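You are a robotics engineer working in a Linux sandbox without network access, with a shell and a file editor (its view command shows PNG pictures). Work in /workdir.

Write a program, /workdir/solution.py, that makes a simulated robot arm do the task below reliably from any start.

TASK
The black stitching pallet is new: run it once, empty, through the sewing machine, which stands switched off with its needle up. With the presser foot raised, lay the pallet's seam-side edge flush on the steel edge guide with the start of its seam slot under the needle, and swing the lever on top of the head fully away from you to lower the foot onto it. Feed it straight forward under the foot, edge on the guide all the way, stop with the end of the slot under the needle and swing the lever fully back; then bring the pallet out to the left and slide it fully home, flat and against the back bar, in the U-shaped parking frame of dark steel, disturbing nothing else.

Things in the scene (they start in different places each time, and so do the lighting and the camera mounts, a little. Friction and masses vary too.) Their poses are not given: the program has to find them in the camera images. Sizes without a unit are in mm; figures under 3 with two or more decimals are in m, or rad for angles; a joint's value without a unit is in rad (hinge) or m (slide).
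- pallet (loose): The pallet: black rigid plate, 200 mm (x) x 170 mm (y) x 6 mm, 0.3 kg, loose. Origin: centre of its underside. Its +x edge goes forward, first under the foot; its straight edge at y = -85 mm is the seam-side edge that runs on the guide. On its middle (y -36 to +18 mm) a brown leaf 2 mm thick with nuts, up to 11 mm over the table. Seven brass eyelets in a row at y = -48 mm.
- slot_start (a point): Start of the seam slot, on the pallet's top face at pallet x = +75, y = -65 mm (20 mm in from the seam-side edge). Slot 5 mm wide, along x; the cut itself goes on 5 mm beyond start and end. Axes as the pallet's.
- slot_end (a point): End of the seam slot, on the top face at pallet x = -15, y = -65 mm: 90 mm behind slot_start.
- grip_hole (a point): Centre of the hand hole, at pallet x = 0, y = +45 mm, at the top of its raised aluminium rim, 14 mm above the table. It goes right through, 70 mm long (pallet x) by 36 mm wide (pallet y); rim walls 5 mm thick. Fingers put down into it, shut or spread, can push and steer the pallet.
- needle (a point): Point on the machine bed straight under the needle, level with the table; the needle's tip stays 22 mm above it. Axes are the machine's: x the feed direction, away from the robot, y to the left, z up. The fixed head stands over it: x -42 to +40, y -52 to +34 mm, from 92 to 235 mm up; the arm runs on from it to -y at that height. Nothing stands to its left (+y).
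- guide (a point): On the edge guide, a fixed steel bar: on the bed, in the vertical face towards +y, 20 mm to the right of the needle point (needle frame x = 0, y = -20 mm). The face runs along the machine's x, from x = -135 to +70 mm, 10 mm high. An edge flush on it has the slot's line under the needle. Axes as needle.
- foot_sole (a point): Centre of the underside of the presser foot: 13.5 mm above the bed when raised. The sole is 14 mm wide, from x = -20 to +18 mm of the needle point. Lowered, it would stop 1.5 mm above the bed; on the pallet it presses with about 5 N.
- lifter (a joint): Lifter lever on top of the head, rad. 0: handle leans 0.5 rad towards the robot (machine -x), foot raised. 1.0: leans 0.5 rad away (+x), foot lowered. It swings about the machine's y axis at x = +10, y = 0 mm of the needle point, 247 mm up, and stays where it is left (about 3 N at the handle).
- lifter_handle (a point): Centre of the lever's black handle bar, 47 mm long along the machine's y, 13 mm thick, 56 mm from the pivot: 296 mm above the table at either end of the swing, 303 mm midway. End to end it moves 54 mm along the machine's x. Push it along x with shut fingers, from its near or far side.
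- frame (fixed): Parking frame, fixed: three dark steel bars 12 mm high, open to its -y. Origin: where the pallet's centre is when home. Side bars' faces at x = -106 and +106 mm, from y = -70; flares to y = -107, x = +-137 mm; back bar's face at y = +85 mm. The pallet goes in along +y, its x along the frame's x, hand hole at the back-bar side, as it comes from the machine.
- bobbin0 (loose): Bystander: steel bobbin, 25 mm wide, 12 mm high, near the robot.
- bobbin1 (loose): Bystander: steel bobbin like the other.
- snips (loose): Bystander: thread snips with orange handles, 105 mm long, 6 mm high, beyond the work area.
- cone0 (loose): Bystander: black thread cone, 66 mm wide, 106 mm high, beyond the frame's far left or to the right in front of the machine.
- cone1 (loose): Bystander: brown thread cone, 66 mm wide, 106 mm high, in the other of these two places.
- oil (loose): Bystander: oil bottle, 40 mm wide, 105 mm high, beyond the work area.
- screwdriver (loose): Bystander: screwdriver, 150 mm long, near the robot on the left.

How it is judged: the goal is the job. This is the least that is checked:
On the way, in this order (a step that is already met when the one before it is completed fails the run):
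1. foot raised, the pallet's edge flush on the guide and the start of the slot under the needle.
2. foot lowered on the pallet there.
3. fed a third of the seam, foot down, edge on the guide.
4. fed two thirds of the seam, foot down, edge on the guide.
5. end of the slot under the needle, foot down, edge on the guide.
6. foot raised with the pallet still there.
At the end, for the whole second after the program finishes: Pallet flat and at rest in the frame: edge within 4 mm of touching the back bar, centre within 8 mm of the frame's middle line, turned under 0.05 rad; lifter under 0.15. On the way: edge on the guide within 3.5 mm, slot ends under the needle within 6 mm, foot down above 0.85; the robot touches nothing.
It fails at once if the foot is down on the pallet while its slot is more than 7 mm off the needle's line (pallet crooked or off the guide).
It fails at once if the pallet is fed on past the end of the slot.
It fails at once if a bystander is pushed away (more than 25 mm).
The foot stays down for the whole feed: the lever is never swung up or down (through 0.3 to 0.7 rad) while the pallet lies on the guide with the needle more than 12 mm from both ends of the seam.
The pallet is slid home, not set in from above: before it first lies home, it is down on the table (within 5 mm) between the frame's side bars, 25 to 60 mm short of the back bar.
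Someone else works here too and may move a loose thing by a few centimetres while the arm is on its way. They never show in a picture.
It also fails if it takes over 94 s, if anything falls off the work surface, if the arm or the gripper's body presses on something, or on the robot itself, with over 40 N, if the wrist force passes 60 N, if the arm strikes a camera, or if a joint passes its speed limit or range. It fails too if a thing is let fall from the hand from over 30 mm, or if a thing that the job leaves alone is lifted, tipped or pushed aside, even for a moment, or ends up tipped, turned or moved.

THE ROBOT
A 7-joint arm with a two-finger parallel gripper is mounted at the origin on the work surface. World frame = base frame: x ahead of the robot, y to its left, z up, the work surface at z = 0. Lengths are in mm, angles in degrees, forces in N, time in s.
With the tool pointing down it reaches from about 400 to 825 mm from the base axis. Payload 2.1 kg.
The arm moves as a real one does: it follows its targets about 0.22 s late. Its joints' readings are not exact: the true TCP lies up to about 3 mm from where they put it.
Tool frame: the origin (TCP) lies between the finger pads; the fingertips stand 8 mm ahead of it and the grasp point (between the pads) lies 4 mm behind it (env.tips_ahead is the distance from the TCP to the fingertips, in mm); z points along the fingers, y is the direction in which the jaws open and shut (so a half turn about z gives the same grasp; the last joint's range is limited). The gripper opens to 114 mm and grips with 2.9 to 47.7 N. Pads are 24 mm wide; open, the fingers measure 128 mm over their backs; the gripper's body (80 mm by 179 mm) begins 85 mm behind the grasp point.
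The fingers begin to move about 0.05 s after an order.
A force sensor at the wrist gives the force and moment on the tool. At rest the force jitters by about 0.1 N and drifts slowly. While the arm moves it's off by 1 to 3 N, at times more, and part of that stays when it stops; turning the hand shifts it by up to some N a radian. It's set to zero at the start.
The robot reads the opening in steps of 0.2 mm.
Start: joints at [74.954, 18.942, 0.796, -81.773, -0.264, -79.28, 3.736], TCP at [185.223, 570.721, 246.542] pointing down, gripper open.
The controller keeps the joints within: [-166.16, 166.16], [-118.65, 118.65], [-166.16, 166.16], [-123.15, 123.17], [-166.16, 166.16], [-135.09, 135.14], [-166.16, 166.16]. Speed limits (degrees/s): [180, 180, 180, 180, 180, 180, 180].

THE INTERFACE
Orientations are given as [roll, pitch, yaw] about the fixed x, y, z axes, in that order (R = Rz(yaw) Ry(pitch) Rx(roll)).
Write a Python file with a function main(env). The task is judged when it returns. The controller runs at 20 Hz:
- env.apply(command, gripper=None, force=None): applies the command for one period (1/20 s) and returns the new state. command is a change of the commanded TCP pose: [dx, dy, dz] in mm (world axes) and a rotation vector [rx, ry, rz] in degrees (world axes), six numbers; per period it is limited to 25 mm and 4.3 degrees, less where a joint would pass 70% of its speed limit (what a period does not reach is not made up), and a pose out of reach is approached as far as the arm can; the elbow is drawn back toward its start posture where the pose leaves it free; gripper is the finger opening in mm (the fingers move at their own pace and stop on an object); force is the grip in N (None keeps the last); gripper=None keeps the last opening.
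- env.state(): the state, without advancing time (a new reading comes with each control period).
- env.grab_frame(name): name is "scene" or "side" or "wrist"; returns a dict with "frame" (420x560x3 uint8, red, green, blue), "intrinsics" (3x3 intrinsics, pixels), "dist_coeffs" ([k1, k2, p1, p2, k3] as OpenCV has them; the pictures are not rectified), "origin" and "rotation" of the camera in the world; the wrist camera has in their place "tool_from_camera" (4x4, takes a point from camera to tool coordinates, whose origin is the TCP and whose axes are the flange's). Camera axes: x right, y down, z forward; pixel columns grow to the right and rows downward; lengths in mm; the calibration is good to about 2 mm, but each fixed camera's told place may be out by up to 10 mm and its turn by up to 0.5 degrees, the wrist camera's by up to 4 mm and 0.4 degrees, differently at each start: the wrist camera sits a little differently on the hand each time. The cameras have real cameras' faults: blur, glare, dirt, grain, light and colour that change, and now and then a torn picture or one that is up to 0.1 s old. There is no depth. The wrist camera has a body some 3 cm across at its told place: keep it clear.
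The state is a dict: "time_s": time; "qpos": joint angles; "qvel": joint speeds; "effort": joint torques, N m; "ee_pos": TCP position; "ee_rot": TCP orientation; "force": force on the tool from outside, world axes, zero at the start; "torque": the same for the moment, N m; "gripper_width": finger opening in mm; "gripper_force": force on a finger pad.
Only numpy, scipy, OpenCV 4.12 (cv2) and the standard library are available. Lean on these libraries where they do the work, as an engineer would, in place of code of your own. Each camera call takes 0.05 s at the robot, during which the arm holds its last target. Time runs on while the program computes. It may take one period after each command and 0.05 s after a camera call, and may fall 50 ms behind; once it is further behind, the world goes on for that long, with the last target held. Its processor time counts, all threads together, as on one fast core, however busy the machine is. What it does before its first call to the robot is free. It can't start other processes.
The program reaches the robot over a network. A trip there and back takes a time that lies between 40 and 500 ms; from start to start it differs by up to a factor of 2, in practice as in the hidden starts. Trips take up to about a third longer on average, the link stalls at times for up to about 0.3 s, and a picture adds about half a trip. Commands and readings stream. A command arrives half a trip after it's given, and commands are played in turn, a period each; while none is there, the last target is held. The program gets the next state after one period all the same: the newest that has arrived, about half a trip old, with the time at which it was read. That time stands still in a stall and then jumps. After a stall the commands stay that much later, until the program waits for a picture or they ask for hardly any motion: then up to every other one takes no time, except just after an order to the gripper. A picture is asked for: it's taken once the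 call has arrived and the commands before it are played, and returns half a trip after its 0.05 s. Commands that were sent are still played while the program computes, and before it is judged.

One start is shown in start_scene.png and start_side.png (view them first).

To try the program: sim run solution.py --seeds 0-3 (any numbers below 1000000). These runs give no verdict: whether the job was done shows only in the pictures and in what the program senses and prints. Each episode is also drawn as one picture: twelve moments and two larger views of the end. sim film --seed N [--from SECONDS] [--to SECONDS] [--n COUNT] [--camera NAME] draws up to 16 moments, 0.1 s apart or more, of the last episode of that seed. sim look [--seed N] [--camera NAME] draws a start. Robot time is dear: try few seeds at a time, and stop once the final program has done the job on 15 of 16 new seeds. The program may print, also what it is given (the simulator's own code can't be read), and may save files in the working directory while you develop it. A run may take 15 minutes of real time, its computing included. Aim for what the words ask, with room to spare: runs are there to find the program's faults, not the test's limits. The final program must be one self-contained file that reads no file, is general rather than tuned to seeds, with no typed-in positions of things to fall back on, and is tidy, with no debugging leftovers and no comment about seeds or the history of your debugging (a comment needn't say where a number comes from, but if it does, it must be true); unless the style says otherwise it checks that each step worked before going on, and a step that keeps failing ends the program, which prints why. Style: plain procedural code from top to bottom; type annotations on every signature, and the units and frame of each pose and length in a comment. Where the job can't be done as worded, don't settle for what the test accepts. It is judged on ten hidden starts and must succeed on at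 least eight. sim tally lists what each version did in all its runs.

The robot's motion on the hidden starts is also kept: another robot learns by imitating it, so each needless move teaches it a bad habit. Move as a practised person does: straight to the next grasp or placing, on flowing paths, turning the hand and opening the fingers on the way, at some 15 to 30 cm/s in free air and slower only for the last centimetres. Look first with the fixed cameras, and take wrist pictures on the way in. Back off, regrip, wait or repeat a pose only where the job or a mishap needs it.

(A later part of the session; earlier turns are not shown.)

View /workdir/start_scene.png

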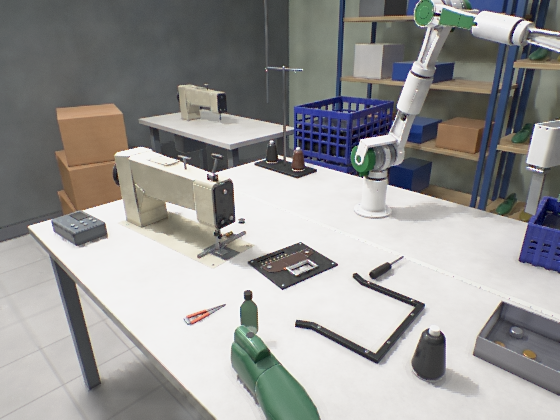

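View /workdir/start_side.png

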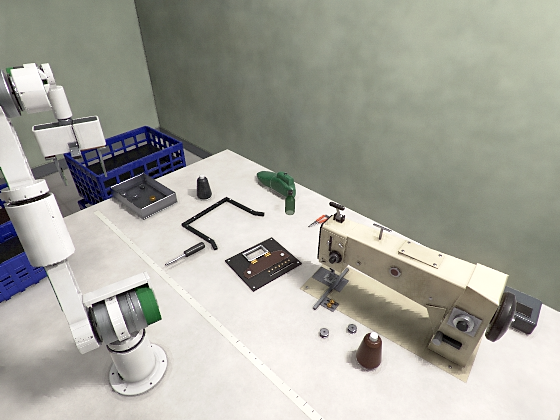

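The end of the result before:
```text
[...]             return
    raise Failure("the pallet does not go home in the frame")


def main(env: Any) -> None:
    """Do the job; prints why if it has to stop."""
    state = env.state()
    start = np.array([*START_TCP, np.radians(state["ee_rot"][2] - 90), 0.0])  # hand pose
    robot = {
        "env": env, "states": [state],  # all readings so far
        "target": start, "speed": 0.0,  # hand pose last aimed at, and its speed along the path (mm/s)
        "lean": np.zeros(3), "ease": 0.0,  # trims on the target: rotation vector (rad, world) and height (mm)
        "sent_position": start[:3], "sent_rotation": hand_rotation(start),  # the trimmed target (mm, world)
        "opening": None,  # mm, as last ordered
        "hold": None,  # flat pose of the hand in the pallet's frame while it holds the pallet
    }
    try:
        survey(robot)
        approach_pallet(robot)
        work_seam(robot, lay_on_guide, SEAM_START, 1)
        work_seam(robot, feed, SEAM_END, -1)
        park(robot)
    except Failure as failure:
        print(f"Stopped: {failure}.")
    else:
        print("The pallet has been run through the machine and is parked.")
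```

View /workdir/pics/film_39_203.png

```bash
cd /workdir && sed -n 286,585p solution.py; cat wrap.py; cat showlog.py t6.py
```

```bash
cd /workdir && sim film --seed 203 --from 25.5 --to 30 --n 12
```

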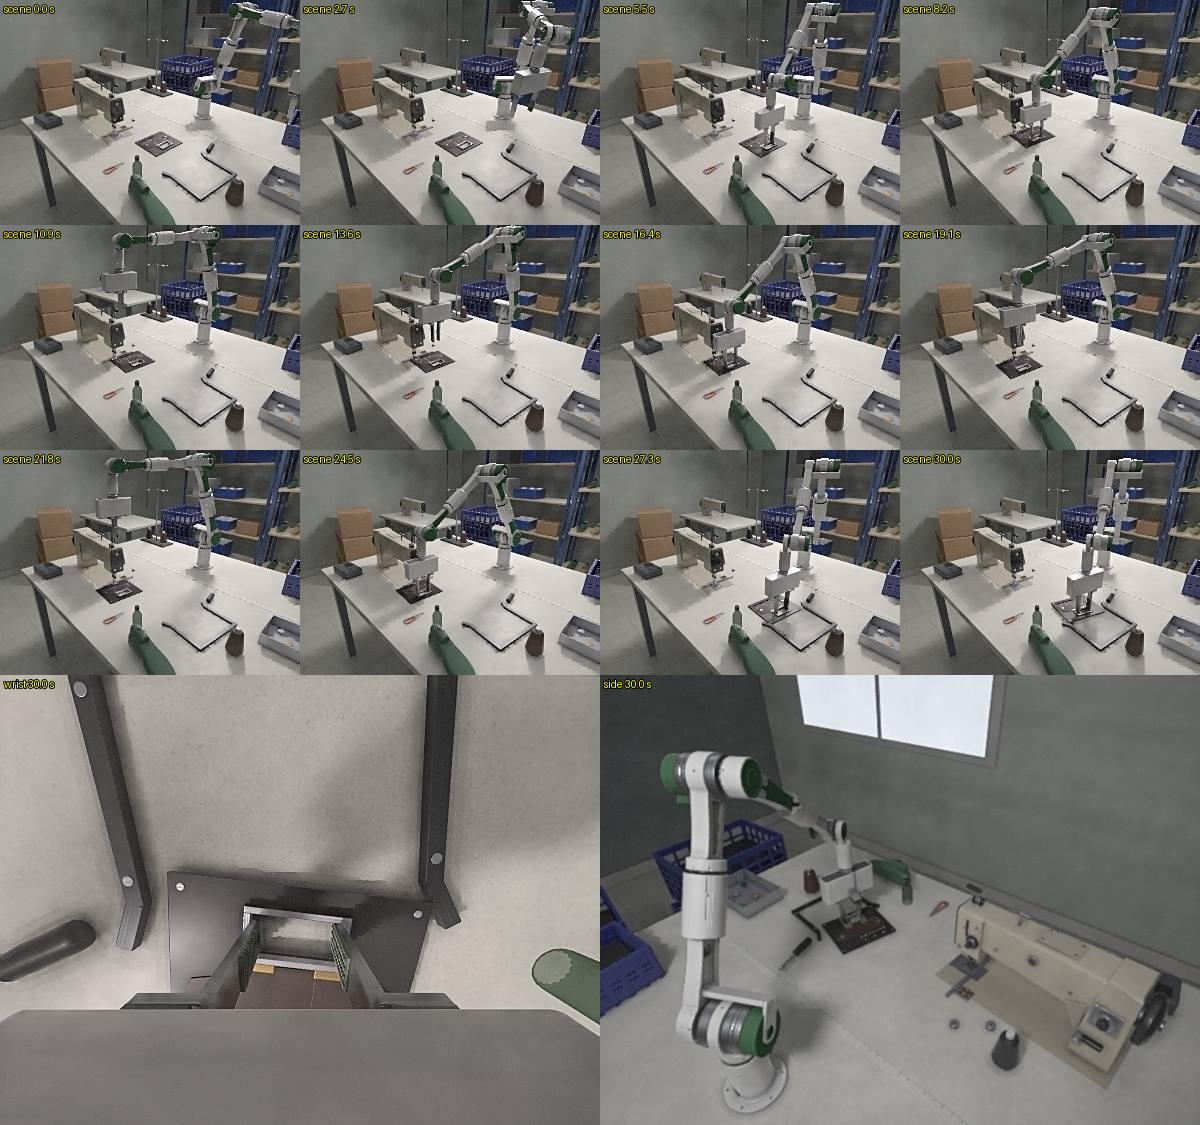

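```text
    flags = cv2.INTER_LINEAR | cv2.WARP_INVERSE_MAP
    top = cv2.warpPerspective(view["image"], *warp, flags=flags, borderMode=cv2.BORDER_REPLICATE)
    top = cv2.GaussianBlur(cv2.resize(top, tuple(size // 2), interpolation=cv2.INTER_AREA), (0, 0), 0.7)
    clear = cv2.erode(cv2.warpPerspective(view["clear"], *warp, flags=flags)[::2, ::2], None)
    gx, gy = cv2.Sobel(top, -1, 1, 0) / 8, cv2.Sobel(top, -1, 0, 1) / 8
    gain = clear / ((gx * gx + gy * gy).mean(axis=2) + 0.03 ** 2)
    return np.dstack([(gx * gx - gy * gy).mean(axis=2) * gain, (2 * gx * gy).mean(axis=2) * gain]).astype(np.float32)


def edge_template(name: str, yaw: float) -> Array:
    """A thing's edges near its origin, turned by yaw (rad), drawn as in edge_map."""
    half = int(TEMPLATE_REACH / CELL)
    template = np.zeros((2 * half + 1, 2 * half + 1, 2), np.float32)
    for edge in EDGES[name]:
        ends = place(np.array([0, 0, yaw]), [edge[:3], edge[3:6]])[:, :2] / CELL + half
        angle = 2 * (np.arctan2(edge[7], edge[6]) + yaw)
        cv2.line(template, *np.round(ends * 16).astype(int), (np.cos(angle), np.sin(angle)), 1, cv2.LINE_8, 4)
    return cv2.GaussianBlur(template, (0, 0), 0.7) / np.linalg.norm(template, axis=2).sum()


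TEMPLATES = {name: [edge_template(name, yaw) for yaw in YAWS] for name in EDGES}


def search(views: list, x: Array, name: str, low: Array, high: Array, yaws: Array) -> list:
    """Rough flat pose (world) of a thing as each view has it, between corners low and high (x, y; mm, world).

    yaws holds the indices into YAWS to try. The views must agree to within their calibration.
    """
    maps = [edge_map(view, x, low - TEMPLATE_REACH, high + TEMPLATE_REACH) for view in views]
    scores = [np.array([cv2.matchTemplate(m, TEMPLATES[name][i], cv2.TM_CCORR) for i in yaws]) for m in maps]
    slack = (3, 9, 9)  # cells: yaw, y, x
    joint = sum(maximum_filter(score, slack) for score in scores) if len(views) > 1 else scores[0]
    near = maximum_filter(joint == joint.max(), slack)
    poses = []
    for score in scores:
        yaw, row, column = np.unravel_index(np.where(near, score, -1).argmax(), score.shape)
        poses.append(np.array([low[0] + CELL * column, low[1] + CELL * row, YAWS[yaws[yaw]]]))
    return poses


def forget(belief: dict, name: str, mean: Array, cov: Array) -> dict:
    """The belief with one part replaced by a new mean and covariance."""
    x, total = belief["x"].copy(), belief["cov"].copy()
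    part = PART[name]
    total[part, :] = total[:, part] = 0
    x[part], total[part, part] = mean, cov
    return {"x": x, "cov": total}


def constrain(belief: dict, misfit: Callable[[Array], Array], spreads: list) -> dict:
    """The belief updated by knowing that misfit(estimate) is zero to within these standard deviations."""
    x, cov = belief["x"], belief["cov"]
    jacobian = approx_fprime(x, misfit, 1e-5).reshape(len(spreads), -1)
    gain = cov @ jacobian.T @ np.linalg.inv(jacobian @ cov @ jacobian.T + np.diag(spreads) ** 2)
    return {"x": x - gain @ misfit(x), "cov": cov - gain @ jacobian @ cov}


def first_belief() -> dict:
    """What is known before any picture: only how far the calibrations may be out."""
    def spread(shift: float, angle: float) -> Array:  # mm, degrees
        return np.diag([shift] * 3 + [np.radians(angle)] * 3) ** 2
    cov = block_diag(*[UNKNOWN_POSE] * 3, spread(5, 0.25), spread(5, 0.25), spread(2, 0.2), spread(1, 0.1))
    return {"x": np.zeros(len(cov)), "cov": cov}


def fit_fixed(belief: dict, views: list) -> tuple[dict, dict]:
    """Find all three things in the fixed cameras' views; returns the belief and each thing's best fit share."""
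    low, high = np.array([300.0, -500.0]), np.array([820.0, 600.0])  # mm, world: the table within reach
    rough = {name: search(views, belief["x"], name, low, high, np.arange(len(YAWS))) for name in EDGES}
    for name in EDGES:
        belief = forget(belief, name, np.mean(rough[name], axis=0), UNKNOWN_POSE)
    best = dict.fromkeys(EDGES, 0.0)
    for i, view in enumerate(views):
        start = belief["x"].copy()
        start[PART[view["name"]]] = 0
        for name in EDGES:
            start[PART[name]] = rough[name][i]
        belief, shares = fit_view(belief, view, start, list(EDGES), (7, 4, 2, 2))
        best = {name: max(best[name], shares[name]) for name in EDGES}
    return belief, best


def best_fit(fits: list, name: str) -> tuple[dict, dict]:
    """Of several results of fit_view, the one in which most of the body `name` fits."""
    return fits[int(np.argmax([shares[name] for _, shares in fits]))]


def fit_mount(belief: dict, view: dict) -> tuple[dict, float]:
    """Find how the wrist camera sits on the hand from the fingers in its view; returns the belief and the fit share.

    The carriages' and the body's edges are easily taken for each other, so several starts are tried.
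    """
    fits = []
    for shift in np.arange(-4.0, 4.1):  # mm along the tool's x and z
        start = belief["x"].copy()
        start[PART["wrist"]] = [shift, 0, shift, 0, 0, 0]
        fits.append(fit_view(belief, view, start, ["hand"], (5, 3, 2)))
    belief, shares = best_fit(fits, "hand")
    return belief, shares["hand"]


def fit_wrist(belief: dict, view: dict, twist: Array, expected: Array, fixture: str) -> tuple[dict, dict]:
    """Update the pallet and one fixed thing from a wrist view taken while the hand moved at twist (mm/s, rad/s; world).

    The pallet is looked for at the flat pose `expected` (world), and round about if it fits badly there.
    """
    reading = np.diag([0.5, 0.5, 1.5, 0.003, 0.003, 0.0015]) ** 2  # mm, rad
    belief = forget(belief, "hand", -PICTURE_AGE * twist, reading + np.outer(twist, twist) * (PICTURE_AGE / 2) ** 2)
    mask_hand(view, belief["x"])

    def fit_from(pallet: Array) -> tuple[dict, dict]:
        start = forget(belief, "pallet", pallet, UNKNOWN_POSE)
        return fit_view(start, view, start["x"], ["pallet", fixture], (8, 4, 2))

    fits = [fit_from(expected)]
    if fits[0][1]["pallet"] < 0.8:
        yaws = np.sort(np.argsort(np.abs(YAWS - expected[2]))[:11])  # searched within 0.35 rad and 80 mm
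        fits.append(fit_from(search([view], belief["x"], "pallet", expected[:2] - 80, expected[:2] + 80, yaws)[0]))
    return best_fit(fits, "pallet")


# ---------------------------------------------------------------- moving
# A "hand pose" is [x, y, z, yaw, tilt]: the TCP in the world (mm), the direction in which the jaws
# open (rad from world x, the camera on its left), and the fingers' lean away from the camera (rad).

PERIOD = 0.05  # s
START_TCP = (185.223, 570.721, 246.542)  # mm, world: the controller's first target
TURN_RADIUS = 250.0  # mm of path that one rad of turning counts for
ACCELERATION = 650.0  # mm/s^2
AIR_SPEED, SLIDE_SPEED, FEED_SPEED = 280.0, 170.0, 70.0  # mm/s
PASSING_SPEED = 60.0  # mm/s, where a picture is taken on the way
INSERT_SPEED, LEVER_SPEED, CONTACT_SPEED = 120.0, 100.0, 45.0  # mm/s
GRIP = 40.0  # N
EASE = (0.6, 5.5)  # mm: least and most by which the target is raised while the pallet is held


class Failure(Exception):
    """A step of the job could not be done."""


def hand_rotation(pose: Array) -> Rotation:
    """Orientation of the tool (world) for a hand pose."""
    return Rotation.from_euler("xyz", [np.pi, pose[4], pose[3] + np.pi / 2])


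def hand_pose(flat: Array, point: Any) -> Array:
    """Upright hand pose at a point (mm) of the frame with flat pose `flat`, jaws along its x."""
    return np.array([*place(flat, point), flat[2], 0.0])


def command(robot: dict, pose: Array) -> dict:
    """Make a hand pose, turned by robot["lean"] (rotation vector, rad, world), the target for one period.

    While the pallet is held, the target is raised as far as keeps the fingers from pressing it on to the table.
    """
    if robot["hold"] is None:
        robot["ease"] = 0.0
    else:
        pressing = felt_force(robot)[2] - robot["free_force"][2]
        robot["ease"] = np.clip(robot["ease"] + 0.06 * (pressing - 3.0), *EASE)
    position = pose[:3] + [0, 0, robot["ease"]]
    rotation = Rotation.from_rotvec(robot["lean"]) * hand_rotation(pose)
    step = np.r_[position - robot["sent_position"], (rotation * robot["sent_rotation"].inv()).as_rotvec(degrees=True)]
    state = robot["env"].apply(step, gripper=robot["opening"], force=GRIP)
    robot.update(target=pose, sent_position=position, sent_rotation=rotation)
    robot["states"].append(state)
    return state


def felt_force(robot: dict) -> Array:
    """Force on the tool (N, world) over the last three readings."""
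    return np.mean([state["force"] for state in robot["states"][-3:]], axis=0)


def timed_path(controls: Array, speed: float, first: float, last: float, acceleration: float = ACCELERATION) -> Array:
    """Hand poses, one a period, along the smooth curve with these control poses.

    speed, first and last are the top, starting and final speeds (mm/s); acceleration is in mm/s^2.
    """
    degree = min(2, len(controls) - 1)
    knots = np.r_[[0] * degree, np.linspace(0, 1, len(controls) - degree + 1), [1] * degree]
    poses = BSpline(knots, controls, degree)(np.linspace(0, 1, 200))
    steps = np.linalg.norm(np.diff(poses, axis=0) * [1, 1, 1, TURN_RADIUS, TURN_RADIUS], axis=1) + 1e-6
    done = np.cumsum(steps) - steps / 2
    speeds = np.minimum(speed, np.sqrt(np.minimum(first ** 2 + 2 * acceleration * done,
                                                  last ** 2 + 1.2 * acceleration * (steps.sum() - done))))
    times = np.r_[0, np.cumsum(steps / speeds)]
    ticks = np.linspace(0, times[-1], int(np.ceil(times[-1] / PERIOD)) + 1)[1:]
    return np.column_stack([np.interp(ticks, times, column) for column in poses.T])


def move(robot: dict, controls: list, speed: float, last: float = 0.0, limit: float = 30.0) -> bool:
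    """Move along a curve to the last of the control poses, ending at speed `last` (mm/s).

    If the force changes by more than limit (N), the hand stays where it is and False is returned.
    """
    before = felt_force(robot)
    path = timed_path(np.array([robot["target"], *controls]), speed, robot["speed"], last)
    robot["speed"] = last
    for pose in path:
        state = command(robot, pose)
        if np.linalg.norm(state["force"] - before) > limit:
            halt(robot)
            return False
    return True


def read_hand(robot: dict) -> Array:
    """Hand pose by the latest reading, taken as upright."""
    state = robot["states"][-1]
    return np.array([*state["ee_pos"], np.radians(state["ee_rot"][2] - 90), 0.0])


def halt(robot: dict) -> None:
    """Bring the target back to where the hand is, which takes the load off whatever it presses on."""
    goal = np.r_[read_hand(robot)[:4], robot["target"][4]]
    robot.update(lean=np.zeros(3), ease=0.0, speed=0.0)
    count = int(np.linalg.norm(goal[:3] - robot["target"][:3]) // 5) + 1
    for pose in np.linspace(robot["target"], goal, count + 1)[1:]:
        command(robot, pose)


def travel(robot: dict, controls: list, speed: float, last: float = 0.0) -> None:
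    """Move along a curve on which nothing should be in the way."""
    if not move(robot, controls, speed, last):
        raise Failure("the hand or the pallet ran into something")


def hand_twist(robot: dict) -> Array:
    """Velocity of the hand (mm/s, rad/s; world) from the latest readings."""
    new = robot["states"][-1]
    old = next((s for s in reversed(robot["states"]) if s["time_s"] < new["time_s"] - 0.07), None)
    if old is None:
        return np.zeros(6)
    rotation = Rotation.from_matrix(from_angles(new["ee_rot"]) @ from_angles(old["ee_rot"]).T).as_rotvec()
    return np.r_[np.subtract(new["ee_pos"], old["ee_pos"]), rotation] / (new["time_s"] - old["time_s"])


def settle(robot: dict, speed: float = 8.0) -> None:
    """Hold the target until the hand moves slower than speed (mm/s), and the link has not stalled lately."""
    for count in range(50):
        command(robot, robot["target"])
        times = np.array([state["time_s"] for state in robot["states"][-13:]])
        stalled = np.any(times[2:] == times[:-2]) or times[-1] == times[-2]
        if count >= 4 and not stalled and np.linalg.norm(hand_twist(robot)[:3]) < speed:
            return


def take_view(robot: dict, name: str) -> dict:
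    """Take a picture with the named camera."""
    picture = robot["env"].grab_frame(name)
    robot["states"].append(robot["env"].state())
    return make_view(name, picture, robot["states"][-1])


def estimate(robot: dict, name: str) -> Array:
    """Best flat pose (world) of the pallet, the machine or the frame."""
    return robot["belief"]["x"][PART[name]].copy()


def relative(outer: Array, inner: Array) -> Array:
    """The flat pose `inner` in the frame of the flat pose `outer`."""
    return np.array([*local(outer, [inner[0], inner[1], 0])[:2], inner[2] - outer[2]])


def compose(outer: Array, inner: Any) -> Array:
    """World flat pose of the flat pose `inner`, given in the frame of `outer`."""
    return np.array([*place(outer, [inner[0], inner[1], 0])[:2], outer[2] + inner[2]])


def look(robot: dict, fixture: str = "machine", needed: bool = False) -> None:
    """Refine the estimate with a wrist picture of the pallet and a fixed thing, which must show in it if needed."""
    for _ in range(4):
        view = take_view(robot, "wrist")
        twist = hand_twist(robot)
        expected = estimate(robot, "pallet")
        if robot["hold"] is not None:
            expected = held_pallet(robot) - PICTURE_AGE * twist[[0, 1, 5]]
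        belief, shares = fit_wrist(robot["belief"], view, twist, expected, fixture)
        if shares["pallet"] > 0.55 and (shares[fixture] > 0.35 or not needed):
            robot["belief"] = belief
            return
        settle(robot)
    raise Failure(f"the wrist camera cannot make out what it needs (shares of outline found: {shares})")


# ---------------------------------------------------------------- the job

HOLE = (0.0, 45.0)  # mm, pallet frame
GRIP_HEIGHT, HOVER_HEIGHT = 13.0, 50.0  # mm: TCP over the table, in the hole and just above it
ENTRY_OPENING, SPREAD_OPENING = 40.0, 70.0  # mm; the hole's walls stop the fingers at 56
OVERTRAVEL = 5.0  # mm aimed beyond a stop; the arm yields about 1 mm per N
FEED_PRESS = 5.0  # mm aimed into the guide
FEED_STEER = 0.022  # rad aimed to the left: the foot's drag turns the pallet to the right
BEND_DIP, BEND_LEAN = 0.2, 0.0015  # mm and rad by which the hand dips and leans for each mm it is held back
FEED_ACCELERATION = 200.0  # mm/s^2
SEAM_START, SEAM_END = (-75.0, 65.0, 0.0), (15.0, 65.0, 0.0)  # flat poses of the pallet, machine frame
LEVER_Y, LEVER_HEIGHT = 17.0, 295.0  # mm, machine frame: TCP beside the stem, fingertips below the handle
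LEVER_PIVOT_X, LEVER_THROW = 10.0, 26.8  # mm, machine frame: the handle's x is pivot +- throw
LEVER_CONTACT = 13.8  # mm from the TCP to the handle's centre when the shut fingers touch it

import pickle as _p, os as _o
np.set_printoptions(suppress=True,linewidth=200)
_main=main
class _E:
    def __init__(s,e): s.e=e; s.log=[]; s.fits=[]; s.pics=[]; s.c=np.array(START_TCP); s.tips_ahead=e.tips_ahead
    def state(s): return s.e.state()
    def apply(s,c,gripper=None,force=None):
        st=s.e.apply(c,gripper=gripper,force=force); s.c=s.c+c[:3]; s.log.append((s.c,gripper,st)); return st
    def grab_frame(s,n):
        f=s.e.grab_frame(n); s.pics.append((n,f,s.e.state(),len(s.log))); return f
def main(env):
    e=_E(env)
    try: _main(e)
    finally:
        o=e.pics[0][1]['origin']; n='/workdir/data/r_%d_%d.pkl'%(round(o[0]*10),round(o[1]*10))
        print(n); _p.dump({'log':e.log,'pics':e.pics,'fits':[x for v,x in e.fits]},open(n,'wb'))
import pickle,sys,numpy as np
np.set_printoptions(suppress=True,linewidth=200,precision=2,floatmode='fixed')
d=pickle.load(open(sys.argv[1],'rb'));a,b=float(sys.argv[2]),float(sys.argv[3]);k=int(sys.argv[4]) if len(sys.argv)>4 else 2
for c,g,s in d['log'][::k]:
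    if a<=s['time_s']<=b: print('%.2f'%s['time_s'],c,s['ee_pos']-c,(s['ee_rot']+[90,0,0])%360-[270,0,0]-[0,360*(s['ee_rot'][1]<0),0],s['force'],s['torque'],'%.1f %.1f'%(s['gripper_width'],s['gripper_force']))
from dev import *
import sys
d=pickle.load(open(sys.argv[1],'rb'));P=d['pics'][-len(d['fits']):];ims=[]
for (n,f,s,i),x in zip(P,d['fits']): print(round(s['time_s'],2),x[:9],x[21:24],x[27:30])
for k in map(int,sys.argv[2:]):
    n,f,s,i=P[k];w=S.make_view(n,f,s);x=d['fits'][k];S.mask_hand(w,x);ims.append(draw(w,x,S.EDGES)[:680,160:960])
if len(ims)%2: ims.append(ims[0]*0)
save('o.png',np.vstack([np.hstack(ims[i:i+2]) for i in range(0,len(ims),2)]))
q=np.array([np.abs(s['qvel']) for c,g,s in d['log']]);k=q.max(1).argmax();print(d['log'][k][2]['time_s'],q[k])
```

```text
picture: /workdir/pics/part_0_203.png
```

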